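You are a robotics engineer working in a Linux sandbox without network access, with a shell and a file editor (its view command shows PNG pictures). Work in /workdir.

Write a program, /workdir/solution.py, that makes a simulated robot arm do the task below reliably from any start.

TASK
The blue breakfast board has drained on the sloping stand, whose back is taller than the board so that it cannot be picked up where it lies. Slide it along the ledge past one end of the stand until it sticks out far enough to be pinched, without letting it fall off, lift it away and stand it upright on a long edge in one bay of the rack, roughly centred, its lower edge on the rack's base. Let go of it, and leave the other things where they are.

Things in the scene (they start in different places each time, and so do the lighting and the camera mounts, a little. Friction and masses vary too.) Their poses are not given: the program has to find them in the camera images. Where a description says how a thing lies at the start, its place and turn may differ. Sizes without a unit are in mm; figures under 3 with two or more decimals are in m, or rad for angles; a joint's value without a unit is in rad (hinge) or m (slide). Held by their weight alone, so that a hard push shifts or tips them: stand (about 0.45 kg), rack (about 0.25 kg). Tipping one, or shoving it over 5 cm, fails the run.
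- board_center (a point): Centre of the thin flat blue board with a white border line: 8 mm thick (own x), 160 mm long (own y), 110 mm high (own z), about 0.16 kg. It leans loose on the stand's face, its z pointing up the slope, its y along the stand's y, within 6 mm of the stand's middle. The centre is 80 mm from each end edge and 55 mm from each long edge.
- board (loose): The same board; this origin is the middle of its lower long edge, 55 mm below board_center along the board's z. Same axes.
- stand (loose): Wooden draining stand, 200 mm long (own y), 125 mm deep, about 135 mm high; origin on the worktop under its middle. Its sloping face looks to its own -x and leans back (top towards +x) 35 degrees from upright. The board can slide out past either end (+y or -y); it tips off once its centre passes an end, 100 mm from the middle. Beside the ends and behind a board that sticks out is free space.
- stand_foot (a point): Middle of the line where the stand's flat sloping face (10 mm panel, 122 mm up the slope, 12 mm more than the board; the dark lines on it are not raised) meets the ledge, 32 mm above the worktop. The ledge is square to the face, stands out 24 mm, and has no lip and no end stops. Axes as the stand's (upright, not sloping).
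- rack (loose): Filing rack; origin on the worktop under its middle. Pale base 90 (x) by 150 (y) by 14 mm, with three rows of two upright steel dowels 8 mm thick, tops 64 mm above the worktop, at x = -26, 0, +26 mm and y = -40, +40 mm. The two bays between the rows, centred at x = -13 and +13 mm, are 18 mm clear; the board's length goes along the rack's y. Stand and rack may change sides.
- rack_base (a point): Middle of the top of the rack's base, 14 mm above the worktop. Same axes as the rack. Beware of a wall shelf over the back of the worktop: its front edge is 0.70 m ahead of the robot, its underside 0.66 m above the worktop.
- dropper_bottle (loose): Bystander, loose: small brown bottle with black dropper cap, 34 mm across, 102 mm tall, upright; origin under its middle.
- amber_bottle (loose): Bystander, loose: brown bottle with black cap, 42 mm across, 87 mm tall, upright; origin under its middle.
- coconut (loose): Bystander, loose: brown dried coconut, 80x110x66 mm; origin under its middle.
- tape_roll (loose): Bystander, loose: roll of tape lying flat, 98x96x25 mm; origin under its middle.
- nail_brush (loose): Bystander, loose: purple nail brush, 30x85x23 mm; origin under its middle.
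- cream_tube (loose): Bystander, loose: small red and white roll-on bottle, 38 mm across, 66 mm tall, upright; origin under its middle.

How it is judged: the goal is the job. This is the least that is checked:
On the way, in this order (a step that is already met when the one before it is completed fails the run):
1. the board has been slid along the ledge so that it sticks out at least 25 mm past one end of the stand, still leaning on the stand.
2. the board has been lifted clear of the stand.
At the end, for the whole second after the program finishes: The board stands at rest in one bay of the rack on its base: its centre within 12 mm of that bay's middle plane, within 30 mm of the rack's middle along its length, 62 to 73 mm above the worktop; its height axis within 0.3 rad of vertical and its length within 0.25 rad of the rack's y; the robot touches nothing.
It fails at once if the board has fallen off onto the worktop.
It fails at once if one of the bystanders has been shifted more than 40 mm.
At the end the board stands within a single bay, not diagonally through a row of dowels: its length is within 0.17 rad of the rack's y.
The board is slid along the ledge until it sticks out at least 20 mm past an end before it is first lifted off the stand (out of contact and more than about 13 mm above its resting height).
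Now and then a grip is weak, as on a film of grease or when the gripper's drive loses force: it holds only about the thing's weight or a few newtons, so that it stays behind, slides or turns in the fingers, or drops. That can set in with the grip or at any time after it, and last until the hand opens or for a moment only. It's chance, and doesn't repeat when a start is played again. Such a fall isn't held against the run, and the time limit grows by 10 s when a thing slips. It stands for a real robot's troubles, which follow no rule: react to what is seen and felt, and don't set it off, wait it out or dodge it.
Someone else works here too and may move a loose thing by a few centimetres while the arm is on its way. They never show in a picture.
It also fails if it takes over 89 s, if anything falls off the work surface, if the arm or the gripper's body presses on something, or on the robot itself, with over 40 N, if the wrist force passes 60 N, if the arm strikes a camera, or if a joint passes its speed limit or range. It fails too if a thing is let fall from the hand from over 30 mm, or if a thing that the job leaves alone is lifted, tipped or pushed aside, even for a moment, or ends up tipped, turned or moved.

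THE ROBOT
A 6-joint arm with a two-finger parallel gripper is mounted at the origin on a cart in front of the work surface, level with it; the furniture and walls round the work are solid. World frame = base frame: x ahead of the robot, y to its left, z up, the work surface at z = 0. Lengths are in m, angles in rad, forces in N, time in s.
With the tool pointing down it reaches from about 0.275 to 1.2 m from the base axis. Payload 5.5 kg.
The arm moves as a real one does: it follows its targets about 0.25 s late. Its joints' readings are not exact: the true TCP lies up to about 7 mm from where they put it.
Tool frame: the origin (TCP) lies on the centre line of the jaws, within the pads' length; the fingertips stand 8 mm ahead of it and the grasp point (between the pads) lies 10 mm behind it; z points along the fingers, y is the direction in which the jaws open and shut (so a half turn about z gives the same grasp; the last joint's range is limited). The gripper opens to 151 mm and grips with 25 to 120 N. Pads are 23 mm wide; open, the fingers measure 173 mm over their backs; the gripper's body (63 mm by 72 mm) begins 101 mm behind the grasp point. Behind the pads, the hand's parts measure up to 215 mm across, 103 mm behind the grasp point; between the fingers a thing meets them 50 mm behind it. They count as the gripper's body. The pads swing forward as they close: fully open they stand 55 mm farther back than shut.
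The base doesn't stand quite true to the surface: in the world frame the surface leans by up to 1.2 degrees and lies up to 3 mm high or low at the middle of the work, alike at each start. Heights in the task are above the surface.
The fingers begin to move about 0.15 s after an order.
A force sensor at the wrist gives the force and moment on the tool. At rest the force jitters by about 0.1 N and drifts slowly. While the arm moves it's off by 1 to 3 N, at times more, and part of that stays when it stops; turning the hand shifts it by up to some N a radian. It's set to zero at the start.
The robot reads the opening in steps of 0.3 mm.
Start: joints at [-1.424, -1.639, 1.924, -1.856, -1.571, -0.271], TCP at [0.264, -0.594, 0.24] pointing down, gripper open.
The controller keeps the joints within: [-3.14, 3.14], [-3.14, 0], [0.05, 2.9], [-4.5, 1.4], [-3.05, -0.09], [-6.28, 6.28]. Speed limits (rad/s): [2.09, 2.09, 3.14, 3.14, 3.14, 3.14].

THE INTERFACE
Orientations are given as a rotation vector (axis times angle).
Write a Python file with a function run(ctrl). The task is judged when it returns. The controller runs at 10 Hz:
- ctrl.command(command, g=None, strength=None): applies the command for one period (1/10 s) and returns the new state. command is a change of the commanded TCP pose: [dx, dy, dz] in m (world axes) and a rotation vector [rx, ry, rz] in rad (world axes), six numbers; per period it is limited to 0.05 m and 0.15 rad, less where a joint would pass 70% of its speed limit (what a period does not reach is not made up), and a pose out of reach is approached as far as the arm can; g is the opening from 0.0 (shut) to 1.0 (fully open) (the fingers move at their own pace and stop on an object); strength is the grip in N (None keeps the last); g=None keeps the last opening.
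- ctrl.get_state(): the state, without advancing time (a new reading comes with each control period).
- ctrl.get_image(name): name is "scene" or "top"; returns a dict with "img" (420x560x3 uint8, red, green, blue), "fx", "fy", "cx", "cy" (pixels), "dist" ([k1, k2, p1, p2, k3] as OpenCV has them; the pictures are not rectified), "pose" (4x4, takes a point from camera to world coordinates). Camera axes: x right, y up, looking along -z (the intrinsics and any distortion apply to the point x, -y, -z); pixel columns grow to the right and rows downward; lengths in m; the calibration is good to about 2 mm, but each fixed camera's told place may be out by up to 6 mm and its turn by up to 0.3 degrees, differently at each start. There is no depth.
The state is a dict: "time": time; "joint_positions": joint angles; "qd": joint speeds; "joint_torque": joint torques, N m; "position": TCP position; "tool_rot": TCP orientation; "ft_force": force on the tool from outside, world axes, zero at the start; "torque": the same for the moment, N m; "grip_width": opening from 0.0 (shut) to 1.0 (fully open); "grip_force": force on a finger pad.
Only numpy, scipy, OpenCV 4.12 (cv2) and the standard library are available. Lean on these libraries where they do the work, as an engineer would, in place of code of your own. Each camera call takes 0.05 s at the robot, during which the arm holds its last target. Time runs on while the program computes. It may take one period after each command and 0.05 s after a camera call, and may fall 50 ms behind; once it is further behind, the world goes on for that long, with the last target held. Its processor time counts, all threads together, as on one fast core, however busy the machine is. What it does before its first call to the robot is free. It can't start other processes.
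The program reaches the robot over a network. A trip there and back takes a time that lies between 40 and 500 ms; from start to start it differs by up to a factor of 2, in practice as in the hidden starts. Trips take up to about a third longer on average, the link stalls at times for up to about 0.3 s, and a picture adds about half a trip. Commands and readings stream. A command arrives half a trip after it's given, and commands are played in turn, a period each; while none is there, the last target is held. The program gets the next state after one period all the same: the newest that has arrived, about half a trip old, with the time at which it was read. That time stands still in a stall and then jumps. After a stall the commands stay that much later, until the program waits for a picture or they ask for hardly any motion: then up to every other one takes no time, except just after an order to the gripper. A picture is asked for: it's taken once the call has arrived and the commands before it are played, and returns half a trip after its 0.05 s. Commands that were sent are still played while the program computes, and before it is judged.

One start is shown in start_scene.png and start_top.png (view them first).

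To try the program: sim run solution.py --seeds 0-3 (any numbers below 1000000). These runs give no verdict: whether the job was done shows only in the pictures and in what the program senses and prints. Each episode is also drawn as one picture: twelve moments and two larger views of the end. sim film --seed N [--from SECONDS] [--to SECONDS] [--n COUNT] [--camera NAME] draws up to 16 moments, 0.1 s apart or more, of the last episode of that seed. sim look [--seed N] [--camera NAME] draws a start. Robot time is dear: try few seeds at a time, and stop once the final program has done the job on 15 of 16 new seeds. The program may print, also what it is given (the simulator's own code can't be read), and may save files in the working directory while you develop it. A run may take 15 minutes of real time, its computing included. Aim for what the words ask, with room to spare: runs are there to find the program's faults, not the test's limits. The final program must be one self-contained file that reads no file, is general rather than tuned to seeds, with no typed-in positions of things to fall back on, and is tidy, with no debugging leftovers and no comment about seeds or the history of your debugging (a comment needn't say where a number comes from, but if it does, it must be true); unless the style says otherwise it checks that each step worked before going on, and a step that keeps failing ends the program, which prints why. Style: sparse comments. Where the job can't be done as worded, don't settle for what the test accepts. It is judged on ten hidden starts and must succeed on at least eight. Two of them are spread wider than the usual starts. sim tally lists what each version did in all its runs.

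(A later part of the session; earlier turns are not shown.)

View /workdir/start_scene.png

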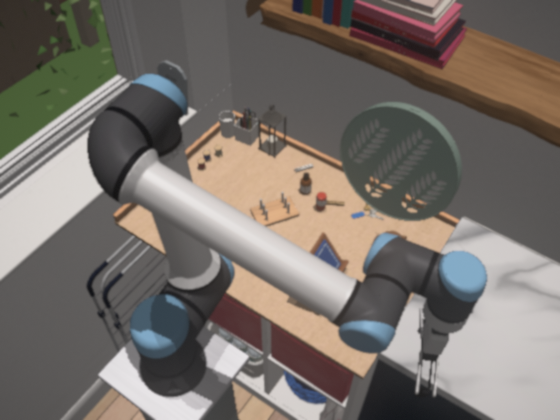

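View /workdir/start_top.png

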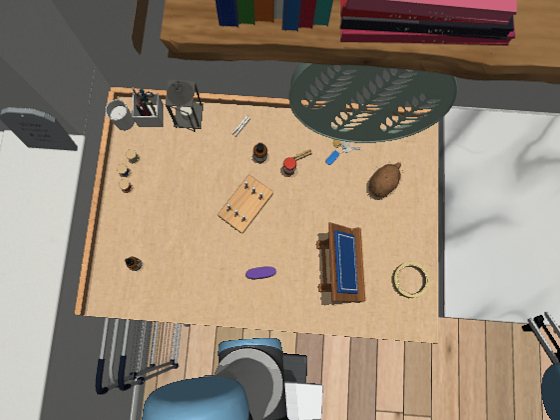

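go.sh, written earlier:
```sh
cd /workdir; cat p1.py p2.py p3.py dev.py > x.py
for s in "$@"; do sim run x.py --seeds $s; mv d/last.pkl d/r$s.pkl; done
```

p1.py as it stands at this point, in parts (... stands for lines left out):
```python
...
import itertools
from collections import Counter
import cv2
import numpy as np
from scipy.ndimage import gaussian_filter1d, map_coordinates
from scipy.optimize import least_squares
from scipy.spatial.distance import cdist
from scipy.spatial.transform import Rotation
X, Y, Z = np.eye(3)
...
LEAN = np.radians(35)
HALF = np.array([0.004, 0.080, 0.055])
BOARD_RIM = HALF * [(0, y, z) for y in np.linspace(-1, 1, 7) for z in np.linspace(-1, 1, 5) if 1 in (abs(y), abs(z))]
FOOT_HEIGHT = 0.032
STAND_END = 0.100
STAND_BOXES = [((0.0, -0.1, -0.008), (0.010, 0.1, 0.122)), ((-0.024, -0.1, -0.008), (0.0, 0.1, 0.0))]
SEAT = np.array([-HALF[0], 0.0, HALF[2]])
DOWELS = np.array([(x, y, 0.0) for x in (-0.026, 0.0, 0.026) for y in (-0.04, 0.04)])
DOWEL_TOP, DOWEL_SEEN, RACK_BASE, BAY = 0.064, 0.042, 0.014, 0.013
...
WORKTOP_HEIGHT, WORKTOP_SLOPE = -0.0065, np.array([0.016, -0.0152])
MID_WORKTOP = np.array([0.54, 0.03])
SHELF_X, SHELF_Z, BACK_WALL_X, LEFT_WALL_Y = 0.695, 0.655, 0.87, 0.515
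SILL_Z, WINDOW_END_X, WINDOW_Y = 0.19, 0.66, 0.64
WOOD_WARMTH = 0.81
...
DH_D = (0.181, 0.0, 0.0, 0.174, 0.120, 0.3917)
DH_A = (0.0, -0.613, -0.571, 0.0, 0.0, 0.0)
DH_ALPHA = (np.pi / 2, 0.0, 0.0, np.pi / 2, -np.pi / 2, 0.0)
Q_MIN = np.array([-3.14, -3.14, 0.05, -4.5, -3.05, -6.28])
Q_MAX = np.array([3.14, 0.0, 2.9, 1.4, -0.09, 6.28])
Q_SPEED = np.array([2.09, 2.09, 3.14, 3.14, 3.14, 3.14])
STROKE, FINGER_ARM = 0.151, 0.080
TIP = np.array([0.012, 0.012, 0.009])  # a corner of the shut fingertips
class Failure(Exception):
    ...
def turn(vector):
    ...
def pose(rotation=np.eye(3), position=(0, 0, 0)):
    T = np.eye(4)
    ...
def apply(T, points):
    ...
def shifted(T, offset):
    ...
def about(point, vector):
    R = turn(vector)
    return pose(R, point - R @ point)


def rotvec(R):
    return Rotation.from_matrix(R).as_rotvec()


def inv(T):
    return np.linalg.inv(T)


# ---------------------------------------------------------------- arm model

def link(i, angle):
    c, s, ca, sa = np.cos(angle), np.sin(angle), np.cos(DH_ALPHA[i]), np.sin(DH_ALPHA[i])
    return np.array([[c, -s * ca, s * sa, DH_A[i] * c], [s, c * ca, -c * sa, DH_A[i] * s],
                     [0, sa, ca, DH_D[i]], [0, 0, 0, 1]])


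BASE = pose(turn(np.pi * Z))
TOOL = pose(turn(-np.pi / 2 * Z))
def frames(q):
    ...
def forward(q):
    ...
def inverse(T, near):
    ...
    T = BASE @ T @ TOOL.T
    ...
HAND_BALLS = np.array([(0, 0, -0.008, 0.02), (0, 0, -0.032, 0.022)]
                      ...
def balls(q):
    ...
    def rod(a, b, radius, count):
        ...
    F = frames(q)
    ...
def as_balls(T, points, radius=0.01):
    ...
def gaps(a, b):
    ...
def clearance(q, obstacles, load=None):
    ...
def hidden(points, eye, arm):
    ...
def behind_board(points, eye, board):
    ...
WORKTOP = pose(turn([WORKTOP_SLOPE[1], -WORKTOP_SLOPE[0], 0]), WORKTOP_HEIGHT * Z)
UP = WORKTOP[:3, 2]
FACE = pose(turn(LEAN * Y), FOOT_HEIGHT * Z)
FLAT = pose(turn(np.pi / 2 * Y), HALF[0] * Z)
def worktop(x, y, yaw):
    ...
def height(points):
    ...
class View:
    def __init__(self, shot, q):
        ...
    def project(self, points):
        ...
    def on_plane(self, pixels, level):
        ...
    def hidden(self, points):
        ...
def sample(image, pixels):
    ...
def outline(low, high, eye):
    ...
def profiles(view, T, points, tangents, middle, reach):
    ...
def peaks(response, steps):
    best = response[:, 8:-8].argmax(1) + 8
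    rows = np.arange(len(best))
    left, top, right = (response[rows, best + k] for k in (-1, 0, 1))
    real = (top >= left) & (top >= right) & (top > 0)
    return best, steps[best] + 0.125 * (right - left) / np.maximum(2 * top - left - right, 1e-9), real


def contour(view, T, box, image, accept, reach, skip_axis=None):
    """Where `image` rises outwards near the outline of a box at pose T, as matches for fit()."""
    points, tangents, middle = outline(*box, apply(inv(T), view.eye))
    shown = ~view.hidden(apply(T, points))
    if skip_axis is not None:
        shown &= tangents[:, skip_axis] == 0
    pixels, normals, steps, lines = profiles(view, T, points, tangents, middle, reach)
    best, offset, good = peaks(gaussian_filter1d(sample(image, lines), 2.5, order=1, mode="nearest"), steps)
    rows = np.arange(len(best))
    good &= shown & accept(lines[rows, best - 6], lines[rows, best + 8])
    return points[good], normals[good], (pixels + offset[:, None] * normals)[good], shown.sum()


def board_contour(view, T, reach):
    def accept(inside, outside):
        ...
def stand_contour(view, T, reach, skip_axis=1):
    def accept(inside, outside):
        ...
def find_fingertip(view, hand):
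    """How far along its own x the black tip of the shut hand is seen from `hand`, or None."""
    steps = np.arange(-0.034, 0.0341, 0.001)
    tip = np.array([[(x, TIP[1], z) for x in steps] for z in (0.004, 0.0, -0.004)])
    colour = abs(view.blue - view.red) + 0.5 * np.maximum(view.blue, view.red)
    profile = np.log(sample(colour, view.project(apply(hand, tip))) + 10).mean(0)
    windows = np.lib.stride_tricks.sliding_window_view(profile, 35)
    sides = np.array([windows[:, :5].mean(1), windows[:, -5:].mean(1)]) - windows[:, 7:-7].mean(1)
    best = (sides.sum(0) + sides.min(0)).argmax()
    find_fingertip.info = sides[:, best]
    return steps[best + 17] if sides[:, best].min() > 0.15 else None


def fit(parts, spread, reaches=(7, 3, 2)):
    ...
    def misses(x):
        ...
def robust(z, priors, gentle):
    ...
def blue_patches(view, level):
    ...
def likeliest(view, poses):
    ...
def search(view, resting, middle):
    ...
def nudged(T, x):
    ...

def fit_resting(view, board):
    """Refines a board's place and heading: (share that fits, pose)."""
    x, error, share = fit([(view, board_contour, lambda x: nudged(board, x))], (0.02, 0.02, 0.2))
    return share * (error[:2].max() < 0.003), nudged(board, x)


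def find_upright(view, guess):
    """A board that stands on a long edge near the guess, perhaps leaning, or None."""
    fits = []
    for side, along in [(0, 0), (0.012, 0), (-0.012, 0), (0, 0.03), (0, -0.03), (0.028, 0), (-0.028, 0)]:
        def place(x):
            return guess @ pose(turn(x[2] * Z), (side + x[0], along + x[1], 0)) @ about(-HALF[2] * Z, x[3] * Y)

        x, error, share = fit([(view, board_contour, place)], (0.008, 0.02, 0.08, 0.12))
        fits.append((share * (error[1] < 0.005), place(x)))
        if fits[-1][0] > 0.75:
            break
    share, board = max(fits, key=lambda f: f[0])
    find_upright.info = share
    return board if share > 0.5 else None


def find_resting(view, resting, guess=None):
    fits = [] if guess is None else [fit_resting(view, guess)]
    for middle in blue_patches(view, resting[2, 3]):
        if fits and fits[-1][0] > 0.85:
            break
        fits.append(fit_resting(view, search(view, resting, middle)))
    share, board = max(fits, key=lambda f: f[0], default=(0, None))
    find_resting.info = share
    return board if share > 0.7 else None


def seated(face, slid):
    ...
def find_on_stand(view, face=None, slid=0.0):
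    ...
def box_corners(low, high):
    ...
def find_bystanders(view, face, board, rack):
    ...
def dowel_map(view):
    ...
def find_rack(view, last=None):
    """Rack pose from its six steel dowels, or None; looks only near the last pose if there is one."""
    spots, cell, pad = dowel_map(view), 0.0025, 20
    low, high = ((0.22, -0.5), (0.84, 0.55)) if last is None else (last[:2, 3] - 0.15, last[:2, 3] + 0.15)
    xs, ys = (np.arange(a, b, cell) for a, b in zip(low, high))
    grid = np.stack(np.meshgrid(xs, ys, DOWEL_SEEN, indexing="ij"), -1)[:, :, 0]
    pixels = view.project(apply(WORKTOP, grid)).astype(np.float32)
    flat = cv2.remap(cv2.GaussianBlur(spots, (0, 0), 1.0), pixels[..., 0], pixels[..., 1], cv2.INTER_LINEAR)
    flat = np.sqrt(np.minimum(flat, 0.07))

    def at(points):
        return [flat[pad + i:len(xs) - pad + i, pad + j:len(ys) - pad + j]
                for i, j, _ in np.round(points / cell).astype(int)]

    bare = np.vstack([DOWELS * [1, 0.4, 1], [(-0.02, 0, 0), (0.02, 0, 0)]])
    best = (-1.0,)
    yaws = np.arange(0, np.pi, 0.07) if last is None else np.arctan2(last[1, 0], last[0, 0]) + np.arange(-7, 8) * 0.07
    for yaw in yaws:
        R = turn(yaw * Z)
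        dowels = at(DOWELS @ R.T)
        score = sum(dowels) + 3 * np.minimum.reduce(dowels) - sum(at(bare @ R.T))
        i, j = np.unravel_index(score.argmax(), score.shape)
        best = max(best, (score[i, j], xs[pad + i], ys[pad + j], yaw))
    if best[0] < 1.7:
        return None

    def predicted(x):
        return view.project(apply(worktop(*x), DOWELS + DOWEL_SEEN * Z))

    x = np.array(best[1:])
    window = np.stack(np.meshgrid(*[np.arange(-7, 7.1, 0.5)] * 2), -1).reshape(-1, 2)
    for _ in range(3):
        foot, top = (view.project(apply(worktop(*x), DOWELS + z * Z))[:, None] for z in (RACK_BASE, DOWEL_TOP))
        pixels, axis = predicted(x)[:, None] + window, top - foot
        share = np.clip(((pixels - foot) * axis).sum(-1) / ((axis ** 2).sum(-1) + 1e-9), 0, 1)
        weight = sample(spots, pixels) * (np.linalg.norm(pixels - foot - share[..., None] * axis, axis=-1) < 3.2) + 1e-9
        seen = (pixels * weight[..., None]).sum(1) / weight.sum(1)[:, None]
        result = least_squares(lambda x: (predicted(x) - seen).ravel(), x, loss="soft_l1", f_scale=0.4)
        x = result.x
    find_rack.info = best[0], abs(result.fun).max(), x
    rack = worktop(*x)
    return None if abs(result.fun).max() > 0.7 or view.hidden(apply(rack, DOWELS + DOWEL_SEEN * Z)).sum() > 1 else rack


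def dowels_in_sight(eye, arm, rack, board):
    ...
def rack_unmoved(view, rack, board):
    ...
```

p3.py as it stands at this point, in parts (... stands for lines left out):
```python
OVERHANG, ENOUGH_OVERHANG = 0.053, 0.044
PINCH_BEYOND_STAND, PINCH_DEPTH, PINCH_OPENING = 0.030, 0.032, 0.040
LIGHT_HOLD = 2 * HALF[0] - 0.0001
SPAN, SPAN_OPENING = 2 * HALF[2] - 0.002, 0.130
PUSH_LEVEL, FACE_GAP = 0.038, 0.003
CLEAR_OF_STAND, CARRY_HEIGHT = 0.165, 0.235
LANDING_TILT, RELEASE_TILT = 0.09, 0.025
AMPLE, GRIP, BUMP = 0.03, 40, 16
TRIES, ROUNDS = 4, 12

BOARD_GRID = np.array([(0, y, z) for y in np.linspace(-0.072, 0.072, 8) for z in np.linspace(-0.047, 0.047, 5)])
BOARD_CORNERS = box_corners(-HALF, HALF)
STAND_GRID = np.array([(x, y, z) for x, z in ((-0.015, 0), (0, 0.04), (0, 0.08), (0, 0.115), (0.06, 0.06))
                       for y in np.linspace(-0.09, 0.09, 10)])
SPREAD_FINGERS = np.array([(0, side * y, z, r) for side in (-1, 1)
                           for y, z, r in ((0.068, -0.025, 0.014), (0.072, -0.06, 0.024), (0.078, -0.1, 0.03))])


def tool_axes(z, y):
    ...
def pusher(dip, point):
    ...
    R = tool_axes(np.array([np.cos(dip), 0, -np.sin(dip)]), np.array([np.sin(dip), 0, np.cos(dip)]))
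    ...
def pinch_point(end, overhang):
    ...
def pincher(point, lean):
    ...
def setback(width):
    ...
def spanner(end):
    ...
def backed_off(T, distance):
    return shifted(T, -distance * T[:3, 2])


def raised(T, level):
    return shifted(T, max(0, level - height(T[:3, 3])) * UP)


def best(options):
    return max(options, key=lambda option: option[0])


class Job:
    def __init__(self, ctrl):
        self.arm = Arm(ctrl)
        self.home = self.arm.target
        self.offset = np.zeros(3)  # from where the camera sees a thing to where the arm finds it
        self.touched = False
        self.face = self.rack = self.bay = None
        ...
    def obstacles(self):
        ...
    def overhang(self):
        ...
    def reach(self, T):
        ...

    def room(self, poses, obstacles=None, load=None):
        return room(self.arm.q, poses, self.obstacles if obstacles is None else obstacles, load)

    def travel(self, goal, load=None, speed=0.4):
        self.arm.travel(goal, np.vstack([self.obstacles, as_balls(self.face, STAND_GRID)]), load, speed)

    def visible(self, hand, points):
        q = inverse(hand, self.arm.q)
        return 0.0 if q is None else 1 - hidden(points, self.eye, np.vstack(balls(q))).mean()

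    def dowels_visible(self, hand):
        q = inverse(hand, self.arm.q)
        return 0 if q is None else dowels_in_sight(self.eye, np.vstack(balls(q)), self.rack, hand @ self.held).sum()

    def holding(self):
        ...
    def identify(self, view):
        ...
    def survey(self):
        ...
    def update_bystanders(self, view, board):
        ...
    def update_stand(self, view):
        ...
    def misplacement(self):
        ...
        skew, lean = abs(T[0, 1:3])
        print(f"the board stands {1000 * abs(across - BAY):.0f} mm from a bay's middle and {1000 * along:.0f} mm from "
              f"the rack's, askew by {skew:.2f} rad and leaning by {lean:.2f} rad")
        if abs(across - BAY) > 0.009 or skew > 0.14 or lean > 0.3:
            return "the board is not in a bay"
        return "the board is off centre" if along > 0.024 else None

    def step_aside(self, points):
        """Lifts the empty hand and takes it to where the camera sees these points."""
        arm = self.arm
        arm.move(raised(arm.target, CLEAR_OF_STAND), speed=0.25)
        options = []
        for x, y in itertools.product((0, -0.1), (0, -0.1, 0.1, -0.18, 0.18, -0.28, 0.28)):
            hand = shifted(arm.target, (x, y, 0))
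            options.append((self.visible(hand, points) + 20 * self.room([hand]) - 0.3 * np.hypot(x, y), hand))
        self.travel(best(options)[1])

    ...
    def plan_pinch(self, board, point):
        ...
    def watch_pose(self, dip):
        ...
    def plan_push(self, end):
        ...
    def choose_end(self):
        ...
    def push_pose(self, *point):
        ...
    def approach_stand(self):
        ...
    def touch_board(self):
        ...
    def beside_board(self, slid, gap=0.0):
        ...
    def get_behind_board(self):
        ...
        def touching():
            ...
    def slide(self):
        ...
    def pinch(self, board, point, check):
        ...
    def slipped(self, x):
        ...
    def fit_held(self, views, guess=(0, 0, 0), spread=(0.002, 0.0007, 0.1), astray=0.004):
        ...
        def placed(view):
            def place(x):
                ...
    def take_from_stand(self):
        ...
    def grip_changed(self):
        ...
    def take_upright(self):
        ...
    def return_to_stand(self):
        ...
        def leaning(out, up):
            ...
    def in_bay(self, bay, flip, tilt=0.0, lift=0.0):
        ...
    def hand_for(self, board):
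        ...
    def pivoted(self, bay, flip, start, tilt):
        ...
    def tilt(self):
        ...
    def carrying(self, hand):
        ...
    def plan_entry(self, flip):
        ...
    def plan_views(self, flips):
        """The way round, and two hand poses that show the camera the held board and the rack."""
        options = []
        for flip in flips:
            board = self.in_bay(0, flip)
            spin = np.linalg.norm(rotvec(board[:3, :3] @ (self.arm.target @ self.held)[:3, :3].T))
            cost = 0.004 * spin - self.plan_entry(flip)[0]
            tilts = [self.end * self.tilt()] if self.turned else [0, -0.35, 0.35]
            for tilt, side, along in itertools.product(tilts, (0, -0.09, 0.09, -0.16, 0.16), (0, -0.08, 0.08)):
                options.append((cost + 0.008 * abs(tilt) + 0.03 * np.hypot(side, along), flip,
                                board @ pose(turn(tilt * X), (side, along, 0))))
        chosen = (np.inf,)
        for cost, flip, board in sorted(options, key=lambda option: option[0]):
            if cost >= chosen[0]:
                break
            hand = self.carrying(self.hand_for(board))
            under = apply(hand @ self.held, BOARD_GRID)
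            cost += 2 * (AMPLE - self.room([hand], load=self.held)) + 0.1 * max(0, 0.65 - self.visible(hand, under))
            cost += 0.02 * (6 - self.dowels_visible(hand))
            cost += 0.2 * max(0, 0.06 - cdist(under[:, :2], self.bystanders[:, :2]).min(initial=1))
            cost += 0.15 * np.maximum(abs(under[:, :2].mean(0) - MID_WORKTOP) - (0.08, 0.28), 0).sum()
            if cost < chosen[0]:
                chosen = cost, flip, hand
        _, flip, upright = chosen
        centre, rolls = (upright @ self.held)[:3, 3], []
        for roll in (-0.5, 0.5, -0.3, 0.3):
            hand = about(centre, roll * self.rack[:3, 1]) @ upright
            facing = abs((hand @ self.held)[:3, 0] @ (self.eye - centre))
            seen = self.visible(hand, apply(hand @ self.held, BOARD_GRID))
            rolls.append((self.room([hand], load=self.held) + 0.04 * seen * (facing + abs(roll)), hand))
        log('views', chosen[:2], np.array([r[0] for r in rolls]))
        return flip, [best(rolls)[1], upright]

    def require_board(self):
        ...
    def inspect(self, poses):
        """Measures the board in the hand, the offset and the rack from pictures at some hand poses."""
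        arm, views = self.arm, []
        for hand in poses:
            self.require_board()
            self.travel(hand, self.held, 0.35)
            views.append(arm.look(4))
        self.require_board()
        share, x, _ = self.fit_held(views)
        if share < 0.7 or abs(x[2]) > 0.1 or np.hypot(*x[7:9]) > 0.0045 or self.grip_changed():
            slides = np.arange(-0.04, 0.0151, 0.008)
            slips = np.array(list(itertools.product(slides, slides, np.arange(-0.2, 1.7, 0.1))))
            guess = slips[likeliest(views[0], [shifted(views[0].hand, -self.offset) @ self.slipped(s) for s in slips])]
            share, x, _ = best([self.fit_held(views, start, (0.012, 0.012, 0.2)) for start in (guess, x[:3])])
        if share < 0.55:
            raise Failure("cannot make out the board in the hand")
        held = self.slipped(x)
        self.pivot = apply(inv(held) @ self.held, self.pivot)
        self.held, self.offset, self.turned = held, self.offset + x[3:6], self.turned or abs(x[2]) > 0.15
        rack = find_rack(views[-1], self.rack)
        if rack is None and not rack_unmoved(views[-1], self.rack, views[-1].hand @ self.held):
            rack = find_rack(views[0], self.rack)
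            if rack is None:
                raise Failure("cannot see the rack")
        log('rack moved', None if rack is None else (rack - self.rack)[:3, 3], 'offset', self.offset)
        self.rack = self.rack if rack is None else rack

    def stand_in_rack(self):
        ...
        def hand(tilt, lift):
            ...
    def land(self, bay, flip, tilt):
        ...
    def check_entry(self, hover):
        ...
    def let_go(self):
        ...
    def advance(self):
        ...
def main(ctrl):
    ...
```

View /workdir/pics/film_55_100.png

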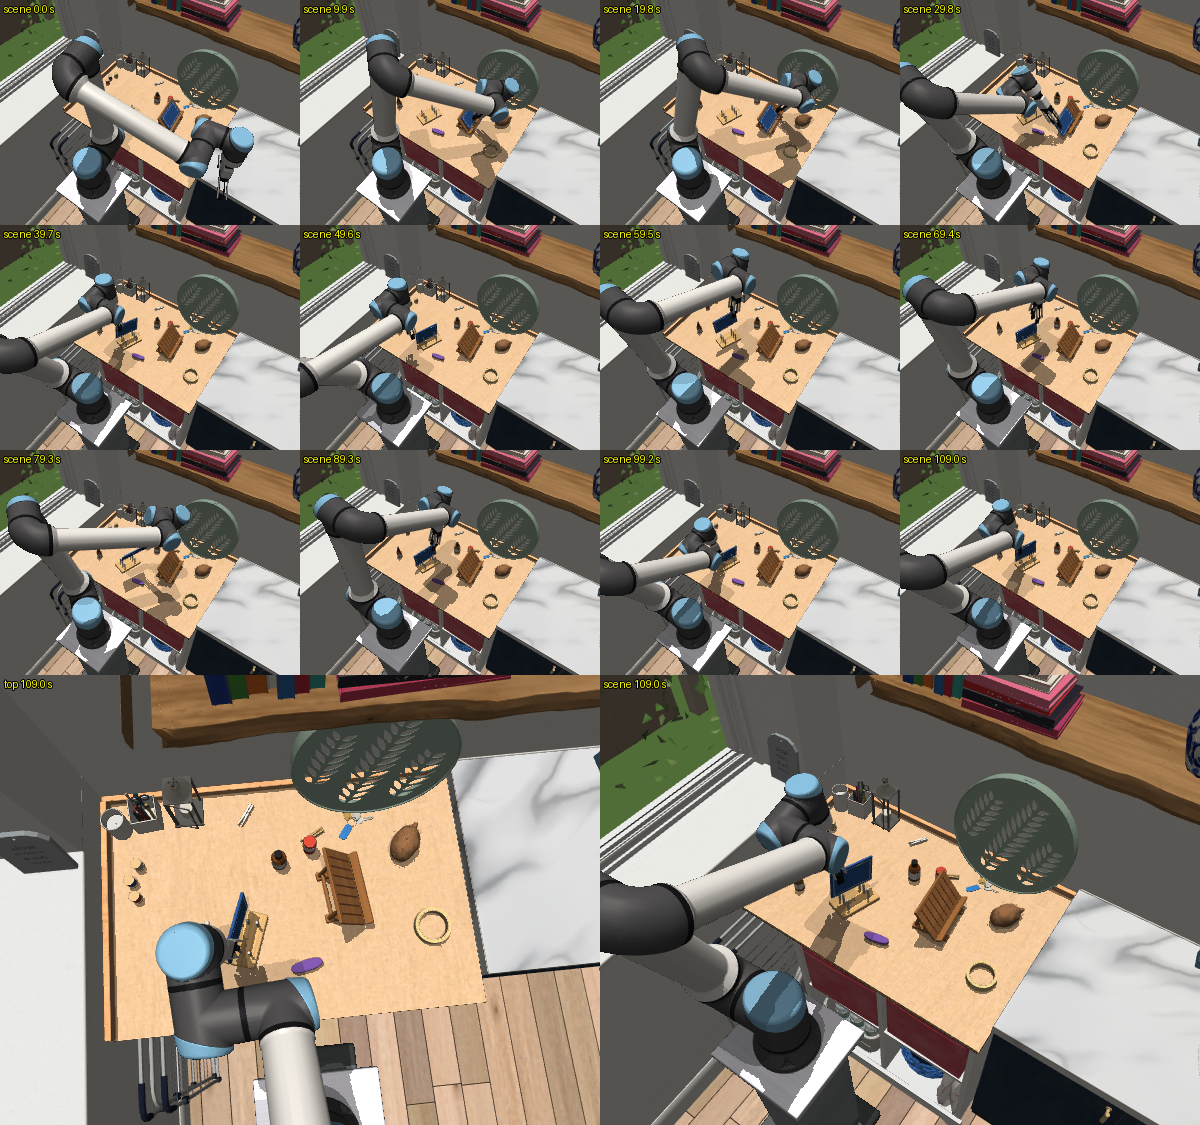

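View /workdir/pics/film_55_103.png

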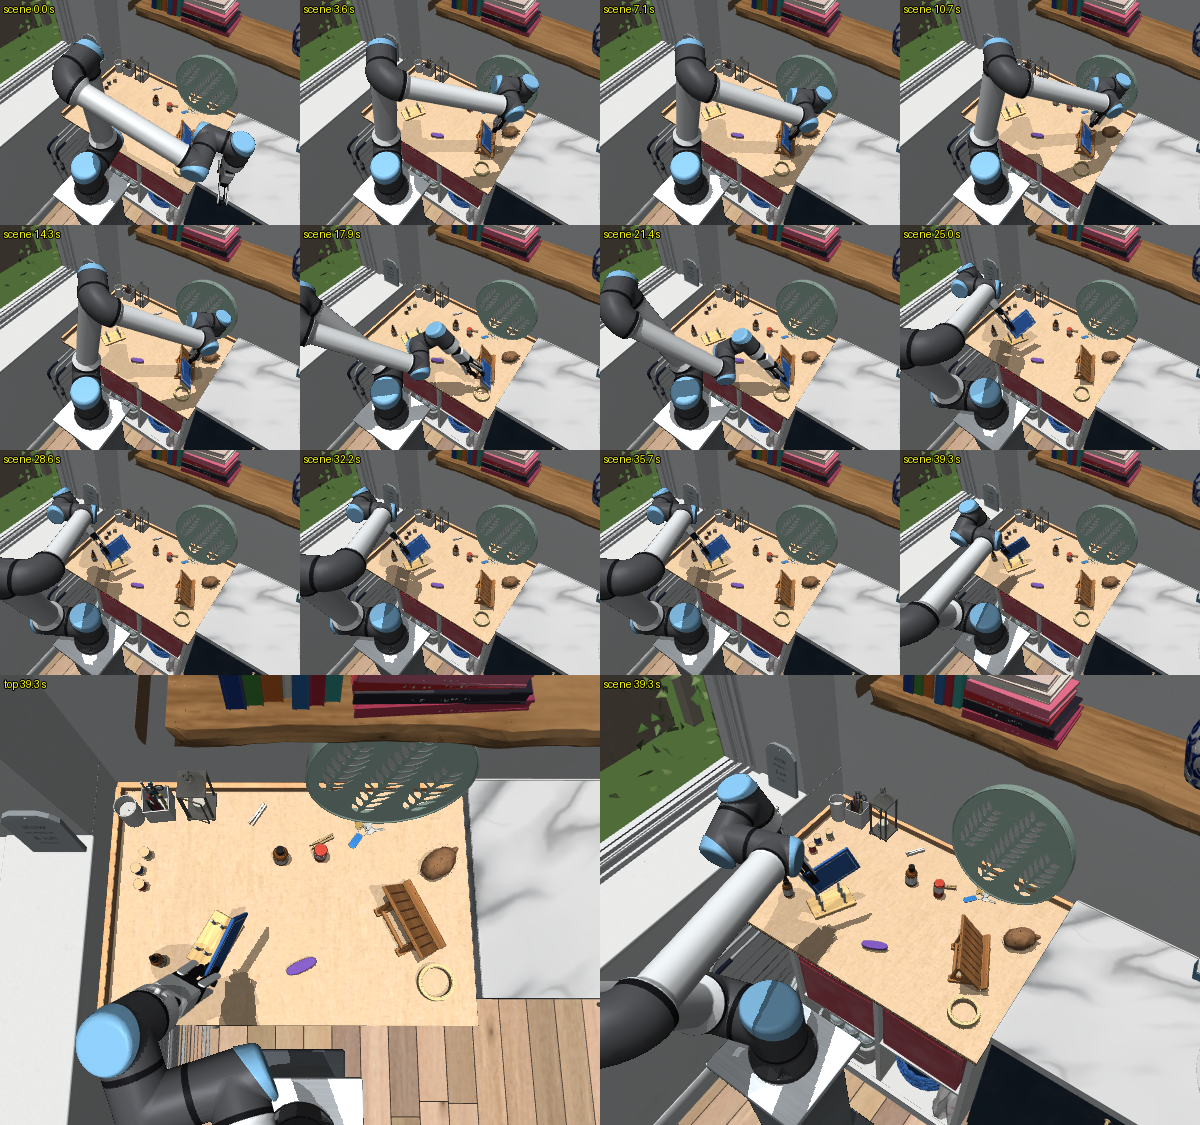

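```bash
cd /workdir && sim film --seed 100 --from 49 --to 53 --n 4 --camera top
```

```text
picture: /workdir/pics/part_4_100.png
```

View /workdir/pics/part_4_100.png

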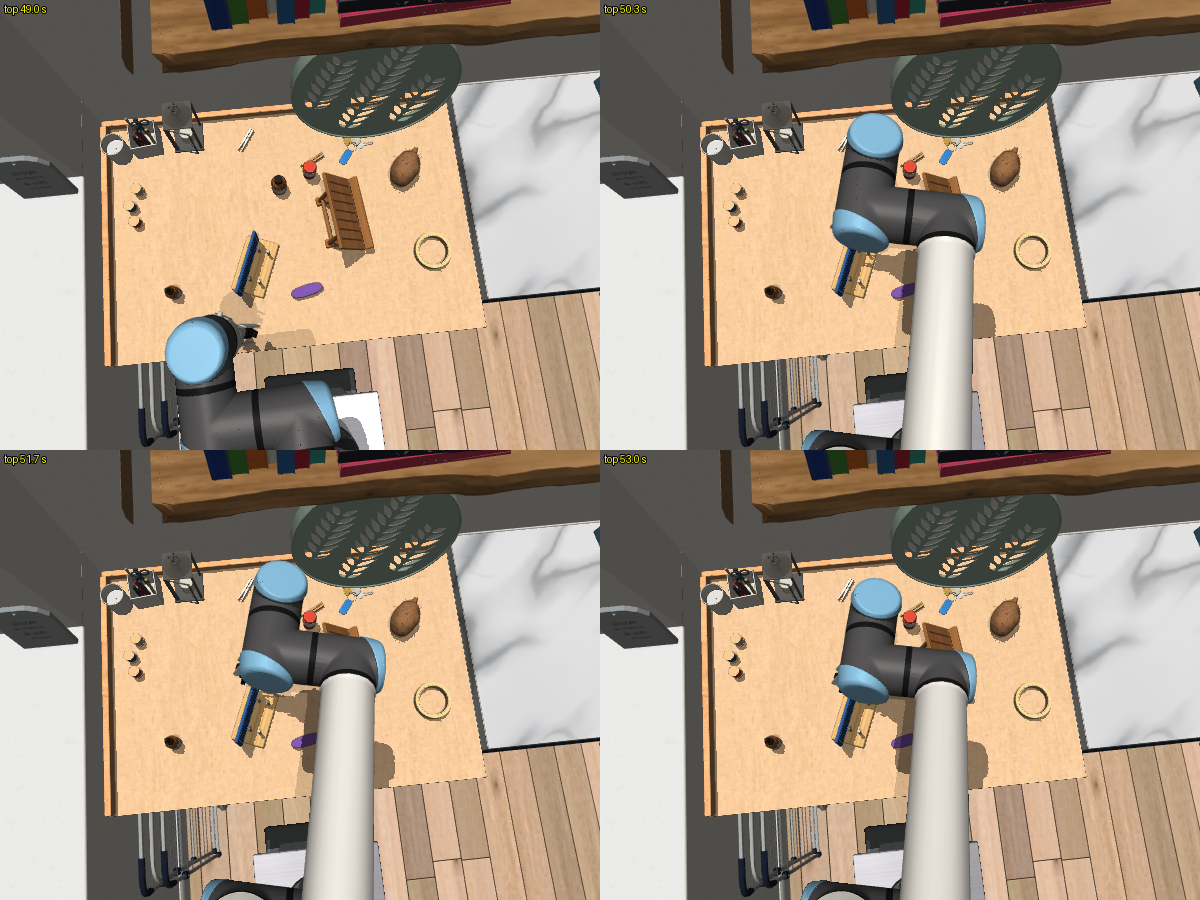

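```bash
cd /workdir && cat >> dev.py <<'E'
if os.path.exists('/workdir/short.txt'):
    def _stop(s,*a): pickle.dump({k:v for k,v in s.__dict__.items() if k not in('arm','view')},open('/workdir/d/job.pkl','wb')); raise KeyboardInterrupt
    Job.take_upright=_stop
    _run=run
    def run(c):
        try: _run(c)
        except KeyboardInterrupt: pass
    TRIES=1
E
touch short.txt; bash go.sh 100; cp d/job.pkl d/job100.pkl; bash go.sh 103; cat shots.py
```

```text
seed 100: ran (50.31 s, 0.24 s of it while the program computed)
  peaks (forces smoothed over 0.04 s; joint_speed as a share of its limit): {'wrist_N': 5.94, 'joint_speed': 0.36}
  printed:
    0.4 survey on the stand [ 0.6035 -0.1396  0.0846] None 1.0
    0.5 ends [ 0.2251  1.      0.5236  0.056  -1.      0.5236] [ 0.6079 -0.1684  0.0378] 0.0007 [ 0.4981  0.1147 -0.0003]
    3.4 stand 0.0 0.0009 [1. 1.]
    3.4 ends [ 0.225   1.      0.5236  0.0559 -1.      0.5236] [ 0.6081 -0.1684  0.0378] 0.0009 [ 0.4981  0.1147 -0.0003]
    4.7 stand 0.0 0.0009 [1. 1.]
    12.5 stand 0.0019 0.0009 [1. 1.]
    12.5 offset [-0.0008  0.0077 -0.0001] None [ 0.4213 -0.0292]
    15.2 missed 0.006
    16.4 stand 0.0005 0.0016 [1. 1.]
    20.9 stand 0.0058 0.0557 [1.     0.5972]
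    20.9 overhang 0.0357 -0.0058
    22.4 stand 0.0002 0.0728 [1.     0.6081]
    22.4 overhang 0.0528 0.0001
    23.1 lean 0.0
    23.6    route 3 0.025 0.0244 0.0144
    26.0 stand 0.0006 0.0729 [0.9911 0.6364]
    30.1   held [ 0.0003 -0.0006  0.0089  0.0003 -0.001   0.0002  0.0022  0.      0.    ] [0.0018 0.0043 0.0124] 1.0
    30.1   held [ 0.0002 -0.0019  0.0085  0.0003 -0.0016  0.0002  0.0023  0.      0.    ] [0.0018 0.0043 0.0123] 1.0
    30.1 lifted 0.376 0.0064 39.9647
    31.0 views (np.float64(-0.04980433294248459), 0.0) [0.0552 0.0731 0.0416 0.0591]
    35.3   held [ 0.0004 -0.0002  0.0055 -0.      0.0017  0.0001  0.0019 -0.0013  0.0019] [0.0025 0.001  0.0087] 0.9896
    35.3 rack moved [-0. -0. -0.] offset [0.0048 0.01   0.0001]
    35.3 entry 0.013 0.0 0.09 0.09
    38.1 check 4 True [0.2475 0.236  0.2171 0.1727]
    38.1   held [ 0.0003 -0.      0.0008  0.001  -0.0007  0.      0.0003  0.      0.    ] [0.0026 0.001  0.0151] 1.0
    45.0 landed True 0.0005
    45.8 down [ 1.088  -0.4041  3.1739]
    48.9 survey upright [0.5122 0.1331 0.0682] 0.918 0.9911
    the board stands 11 mm from a bay's middle and 8 mm from the rack's, askew by 0.00 rad and leaning by 0.13 rad
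    the board is not in a bay; taking it again
seed 100 drawn, picture: /workdir/pics/film_56_100.png
1 run
seed 103: ran (28.12 s, 0.23 s of it while the program computed)
  peaks (forces smoothed over 0.04 s; joint_speed as a share of its limit): {'wrist_N': 7.46, 'joint_speed': 0.51}; upsets: ['rack was moved 18 mm at 24.4 s']
  printed:
    0.3 survey on the stand [ 0.5507 -0.2791  0.0859] None 1.0
    0.3 ends [ 0.2239  1.      0.6981  0.221  -1.      0.5236] [ 0.5639 -0.3051  0.0391] -0.0001 [ 0.4989  0.2546 -0.0024]
    3.0 stand 0.0001 -0.0001 [1.     0.9865]
    3.1 ends [ 0.2239  1.      0.6981  0.221  -1.      0.5236] [ 0.5639 -0.3051  0.0391] -0.0001 [ 0.4989  0.2546 -0.0024]
    4.2 stand 0.0003 -0.0002 [0.9918 1.    ]
    7.6 stand 0.0015 -0.0002 [0.9508 1.    ]
    7.6 offset [ 0.0019 -0.0128  0.0002] -0.004 [1.6248 1.2677]
    12.8 stand 0.0012 0.0497 [0.9655 0.6351]
    12.8 overhang 0.0297 0.0011
    14.2 stand 0.0004 0.0726 [0.9825 0.6216]
    14.2 overhang 0.0526 0.0003
    15.0 lean 0.0
    17.6 stand 0.0005 0.0728 [1.     0.6111]
    21.4   held [ 0.0004  0.0043  0.0057  0.0005 -0.0005  0.0001  0.0002  0.      0.    ] [0.0018 0.0058 0.0161] 1.0
    21.4   held [ 0.0003  0.0018  0.0047  0.0008 -0.0012  0.0001  0.0005  0.      0.    ] [0.0018 0.0058 0.0161] 1.0
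    21.4 lifted 0.4991 0.0064 39.729
    22.3 views (np.float64(-0.04619135387350107), 0.0) [0.0567 0.0716 0.0436 0.0574]
    26.7   held [ 0.0006 -0.0002  0.0079  0.0018  0.0045  0.0002 -0.0007 -0.0013  0.0019] [0.0025 0.001  0.0093] 1.0
    26.7 s: cannot see the rack
    stopped: cannot see the rack
seed 103 drawn, picture: /workdir/pics/film_57_103.png
1 run
import pickle,sys,cv2,numpy as np
rows,shots=pickle.load(open(f'd/r{sys.argv[1]}.pkl','rb'))
a=float(sys.argv[2]) if len(sys.argv)>2 else 0; b=float(sys.argv[3]) if len(sys.argv)>3 else 999
ims=[cv2.putText(cv2.resize(d['img'][70:370,80:480,::-1],None,fx=1.25,fy=1.25,interpolation=cv2.INTER_CUBIC),f'{t:.1f}',(5,20),0,.7,(0,0,255),2) for t,n,d,q in shots if a<=t<=b]
while len(ims)%3: ims.append(ims[0]*0)
cv2.imwrite('m.png',np.vstack([np.hstack(ims[i:i+3]) for i in range(0,len(ims),3)]))
```

```bash
cd /workdir && cat > t10.py <<'E'
import pickle
exec(open('p1.py').read()+open('p2.py').read()+open('p3.py').read())
np.set_printoptions(precision=4,suppress=True,linewidth=200)
rows,shots=pickle.load(open('d/r100.pkl','rb')); J=pickle.load(open('d/job100.pkl','rb'))
t,n,d,q=shots[-1]; v=View(d,q); guess=J['bay']; rack=J['rack']
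print('eye in bay frame',apply(inv(guess),v.eye))
def crop(d,c,polys,r=45,k=7):
    c=np.round(c).astype(int); im=cv2.resize(d['img'][c[1]-r:c[1]+r,c[0]-r:c[0]+r,::-1],None,fx=k,fy=k,interpolation=cv2.INTER_CUBIC)
    for P,col in polys:
        for p in P: cv2.circle(im,np.round((p-c+r+.5)*k-.5).astype(int),1,col,-1)
    return im
ims=[]
for side, along in [(0, 0), (0.012, 0), (-0.012, 0), (0, 0.03), (0, -0.03), (0.028, 0), (-0.028, 0)]:
    def place(x): return guess @ pose(turn(x[2] * Z), (side + x[0], along + x[1], 0)) @ about(-HALF[2] * Z, x[3] * Y)
    x, error, share = fit([(v, board_contour, place)], (0.008, 0.02, 0.08, 0.12)); print(side,along,x,error,share)
    if side==0 and along==0: B=place(x)
c=v.project(guess[:3,3])
def o(T): return v.project(apply(T,outline(-HALF,HALF,apply(inv(T),v.eye))[0]))
ims=[crop(d,c,[]),crop(d,c,[(o(B),(0,0,255)),(o(guess),(0,255,0))])]
rows,shots=pickle.load(open('d/r100.pkl','rb'))
sh=[s for s in shots if 11<s[0]<13][0]; v2=View(sh[2],sh[3]); 
ims.append(crop(sh[2],v2.project(v2.hand[:3,3]),[]))
cv2.imwrite('m.png',np.hstack(ims))
E
python3 t10.py
```

View /workdir/m.png

```text
eye in bay frame [-0.1724  0.1512  1.3015]
0 0 [ 0.016  -0.0079  0.0014 -0.1338] [0.0007 0.0015 0.0058 0.0111] 0.9180327868852459
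0.012 0 [ 0.004  -0.008   0.0011 -0.134 ] [0.0007 0.0018 0.0057 0.0107] 0.9262295081967213
-0.012 0 [ 0.0121 -0.0004  0.0055  0.0148] [0.0007 0.0006 0.007  0.0096] 0.9426229508196722
0 0.03 [ 0.0161  0.0009  0.0054 -0.1379] [0.0008 0.0285 0.0094 0.0112] 0.6229508196721312
0 -0.03 [ 0.0165  0.0051  0.0001 -0.1409] [0.0008 0.0058 0.008  0.0126] 0.7377049180327869
0.028 0 [-0.0114 -0.0209  0.0062  0.0423] [0.001  0.0025 0.01   0.1011] 0.3770491803278688
-0.028 0 [0. 0. 0. 0.] [0.008 0.02  0.08  0.12 ] 0.0
```

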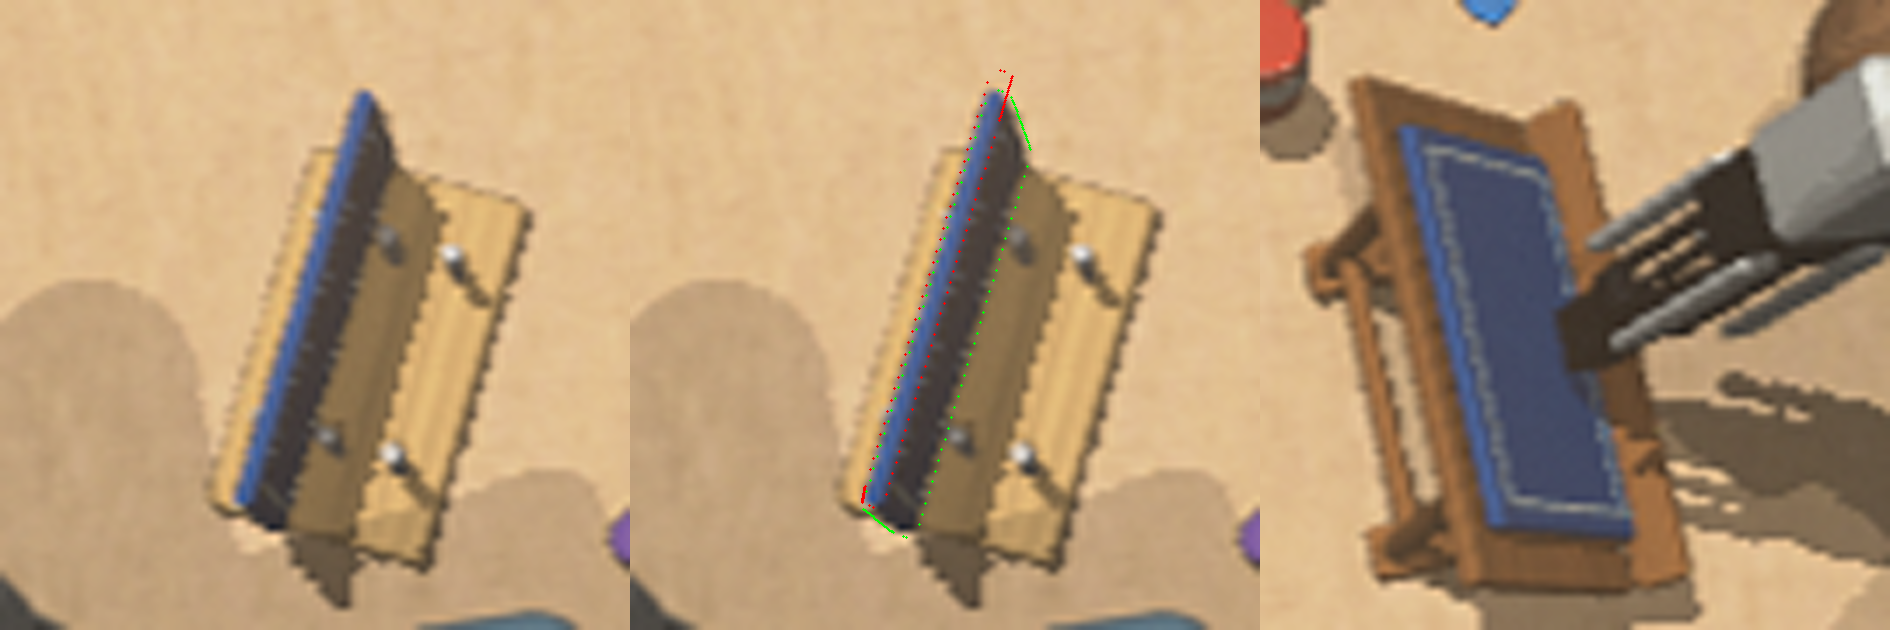

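```bash
cd /workdir && cat > rep.py <<'E'
def rep(f,*pairs):
    s=open(f).read()
    for a,b in pairs:
        assert s.count(a)==1,a
        s=s.replace(a,b)
    open(f,'w').write(s)
E
python3 - <<'E'
from rep import rep
s=open('p1.py').read()
old=s[s.index("def find_upright("):s.index("def find_resting(")]
new='''def find_upright(view, guess):
    """A board that stands on a long edge near the guess, perhaps leaning, or None."""
    fits = []
    # The narrow search comes first: a wide one can take the lit top edge for the whole board.
    starts = [(0, 0), (0.012, 0), (-0.012, 0), (0, 0.03), (0, -0.03), (0.028, 0), (-0.028, 0)]
    for reach, (side, along) in [(2, (0, 0))] + [(7, start) for start in starts]:
        def place(x):
            return guess @ pose(turn(x[2] * Z), (side + x[0], along + x[1], 0)) @ about(-HALF[2] * Z, x[3] * Y)

        x, error, share = fit([(view, board_contour, place)], (0.008, 0.02, 0.08, 0.12), (reach, min(reach, 3), 2))
        share *= error[1] < 0.005
        fits.append((share - 0.2 * (abs(side + x[0]) > 0.007), share, place(x)))
        if fits[-1][0] > 0.8:
            break
    _, share, board = best(fits)
    find_upright.info = share
    return board if share > 0.5 else None


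'''
rep('p1.py',(old,new),("def inv(T):\n    return np.linalg.inv(T)\n","def inv(T):\n    return np.linalg.inv(T)\n\n\ndef best(options):\n    return max(options, key=lambda option: option[0])\n"),
("    best = response[:, 8:-8].argmax(1) + 8\n    rows = np.arange(len(best))\n    left, top, right = (response[rows, best + k] for k in (-1, 0, 1))","    at = response[:, 8:-8].argmax(1) + 8\n    rows = np.arange(len(at))\n    left, top, right = (response[rows, at + k] for k in (-1, 0, 1))"),
("return best, steps[best] +","return at, steps[at] +"),
("    best, offset, good = peaks","    at, offset, good = peaks"),
("    rows = np.arange(len(best))\n    good &= shown & accept(lines[rows, best - 6], lines[rows, best + 8])","    rows = np.arange(len(at))\n    good &= shown & accept(lines[rows, at - 6], lines[rows, at + 8])"),
("    best = (sides.sum(0) + sides.min(0)).argmax()\n    find_fingertip.info = sides[:, best]\n    return steps[best + 17] if sides[:, best].min() > 0.15 else None","    at = (sides.sum(0) + sides.min(0)).argmax()\n    find_fingertip.info = sides[:, at]\n    return steps[at + 17] if sides[:, at].min() > 0.15 else None"),
("    best = (-1.0,)\n","    found = (-1.0,)\n"),("best = max(best, (score","found = max(found, (score"),("if best[0] < 1.7","if found[0] < 1.7"),("np.array(best[1:])","np.array(found[1:])"),("info = best[0]","info = found[0]"))
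rep('p3.py',("def best(options):\n    return max(options, key=lambda option: option[0])\n\n\n",""),
('''    def visible(self, hand, points):
        q = inverse(hand, self.arm.q)
        return 0.0 if q is None else 1 - hidden(points, self.eye, np.vstack(balls(q))).mean()
''','''    def visible(self, hand, points, load=None):
        q = inverse(hand, self.arm.q)
        if q is None:
            return 0.0
        covered = load is not None and behind_board(points, self.eye, hand @ load)
        return 1 - (hidden(points, self.eye, np.vstack(balls(q))) | covered).mean()
'''),
('''    def step_aside(self, points):
        """Lifts the empty hand and takes it to where the camera sees these points."""''','''    def step_aside(self, points, load=None):
        """Lifts the hand and takes it to where the camera sees these points."""'''),
('''        for x, y in itertools.product((0, -0.1), (0, -0.1, 0.1, -0.18, 0.18, -0.28, 0.28)):
            hand = shifted(arm.target, (x, y, 0))
            options.append((self.visible(hand, points) + 20 * self.room([hand]) - 0.3 * np.hypot(x, y), hand))
        self.travel(best(options)[1])''','''        for x, y in itertools.product((0, -0.1 if load is None else 0.06), (0, -0.1, 0.1, -0.18, 0.18, -0.28, 0.28)):
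            hand = shifted(arm.target, (x, y, 0))
            cost = 0.3 * np.hypot(x, y) + (load is not None) * 0.3 * abs((hand @ load)[1, 3] if load is not None else 0)
            options.append((self.visible(hand, points, load) + 20 * self.room([hand], load=load) - cost, hand))
        self.travel(best(options)[1], load)'''),
('''            rack = find_rack(views[0], self.rack)
            if rack is None:
''','''            self.step_aside(apply(self.rack, ROUND_RACK), self.held)
            rack = find_rack(arm.look(), self.rack)
            if rack is None:
'''),
("BOARD_CORNERS = ","ROUND_RACK = np.array([(x, y, 0.05) for x in np.linspace(-0.07, 0.07, 5) for y in np.linspace(-0.085, 0.085, 5)])\nBOARD_CORNERS = "))
rep('p3.py',("""            cost = 0.3 * np.hypot(x, y) + (load is not None) * 0.3 * abs((hand @ load)[1, 3] if load is not None else 0)
""","""            cost = 0.3 * np.hypot(x, y) + (0 if load is None else 2 * outlying((hand @ load)[:3, 3]))
"""),("""cost += 0.15 * np.maximum(abs(under[:, :2].mean(0) - MID_WORKTOP) - (0.08, 0.28), 0).sum()""","cost += 0.15 * outlying(under.mean(0))"),
("class Job:",'''def outlying(point):
    """How far a point is outside the part of the worktop that would safely catch a dropped board."""
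    return np.maximum(abs(point[:2] - MID_WORKTOP) - (0.08, 0.28), 0).sum()


class Job:'''))
E
grep -n "best" p1.py; ls d/*.pkl; cat > t11.py <<'E'
import pickle,glob
exec(open('p1.py').read()+open('p2.py').read()+open('p3.py').read())
np.set_printoptions(precision=4,suppress=True,linewidth=200)
rows,shots=pickle.load(open('d/r100.pkl','rb')); J=pickle.load(open('d/job100.pkl','rb'))
t,n,d,q=shots[-1]; v=View(d,q); guess=J['bay']; rack=J['rack']
for s,a in [(0,0),(.002,0),(-.002,0),(.004,.004),(-.004,-.004),(0,.008),(0,-.012),(0,.025),(.026,0),(-.026,0)]:
    b=find_upright(v,guess@pose(position=(s,a,0))); T=inv(rack)@b if b is not None else None
    print(s,a,find_upright.info,None if b is None else (apply(T,-.02*Z),T[0,1:3]))
E
python3 t11.py
```

```text
78:def best(options):
408:    _, share, board = best(fits)
d/job.pkl
d/job100.pkl
d/log.pkl
d/log_e1.pkl
d/r0.pkl
d/r1.pkl
d/r100.pkl
d/r103.pkl
d/r11.pkl
d/r14.pkl
d/r16.pkl
d/r17.pkl
d/r2.pkl
d/r20.pkl
d/r22.pkl
d/r23.pkl
d/r25.pkl
d/r3.pkl
d/r35.pkl
d/r4.pkl
d/r41.pkl
d/r44.pkl
d/r5.pkl
d/r6.pkl
d/r8.pkl
d/s1.pkl
d/s11.pkl
d/s14.pkl
d/s16.pkl
d/s17.pkl
d/s2.pkl
d/s20.pkl
d/s22.pkl
d/s23.pkl
d/s25.pkl
d/s35.pkl
d/s38.pkl
d/s41.pkl
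d/s44.pkl
d/s6.pkl
d/s8.pkl
0 0 0.9426229508196722 (array([ 0.0136, -0.0004,  0.049 ]), array([-0.0056,  0.014 ]))
0.002 0 0.9426229508196722 (array([ 0.0136, -0.0004,  0.049 ]), array([-0.0057,  0.0139]))
-0.002 0 0.9426229508196722 (array([ 0.0136, -0.0004,  0.049 ]), array([-0.0056,  0.0141]))
0.004 0.004 0.9426229508196722 (array([ 0.0136, -0.0004,  0.049 ]), array([-0.0057,  0.0138]))
-0.004 -0.004 0.9426229508196722 (array([ 0.0136, -0.0004,  0.049 ]), array([-0.0056,  0.0142]))
0 0.008 0.9426229508196722 (array([ 0.0136, -0.0004,  0.049 ]), array([-0.0058,  0.0137]))
0 -0.012 0.9344262295081968 (array([ 0.0136, -0.0004,  0.049 ]), array([-0.0054,  0.0147]))
0 0.025 0.9262295081967213 (array([ 0.0243, -0.0078,  0.0487]), array([-0.0012, -0.1321]))
0.026 0 0.9344262295081968 (array([ 0.0243, -0.0077,  0.0487]), array([-0.0008, -0.1317]))
-0.026 0 0.9344262295081968 (array([ 0.0136, -0.0004,  0.049 ]), array([-0.0054,  0.015 ]))
```

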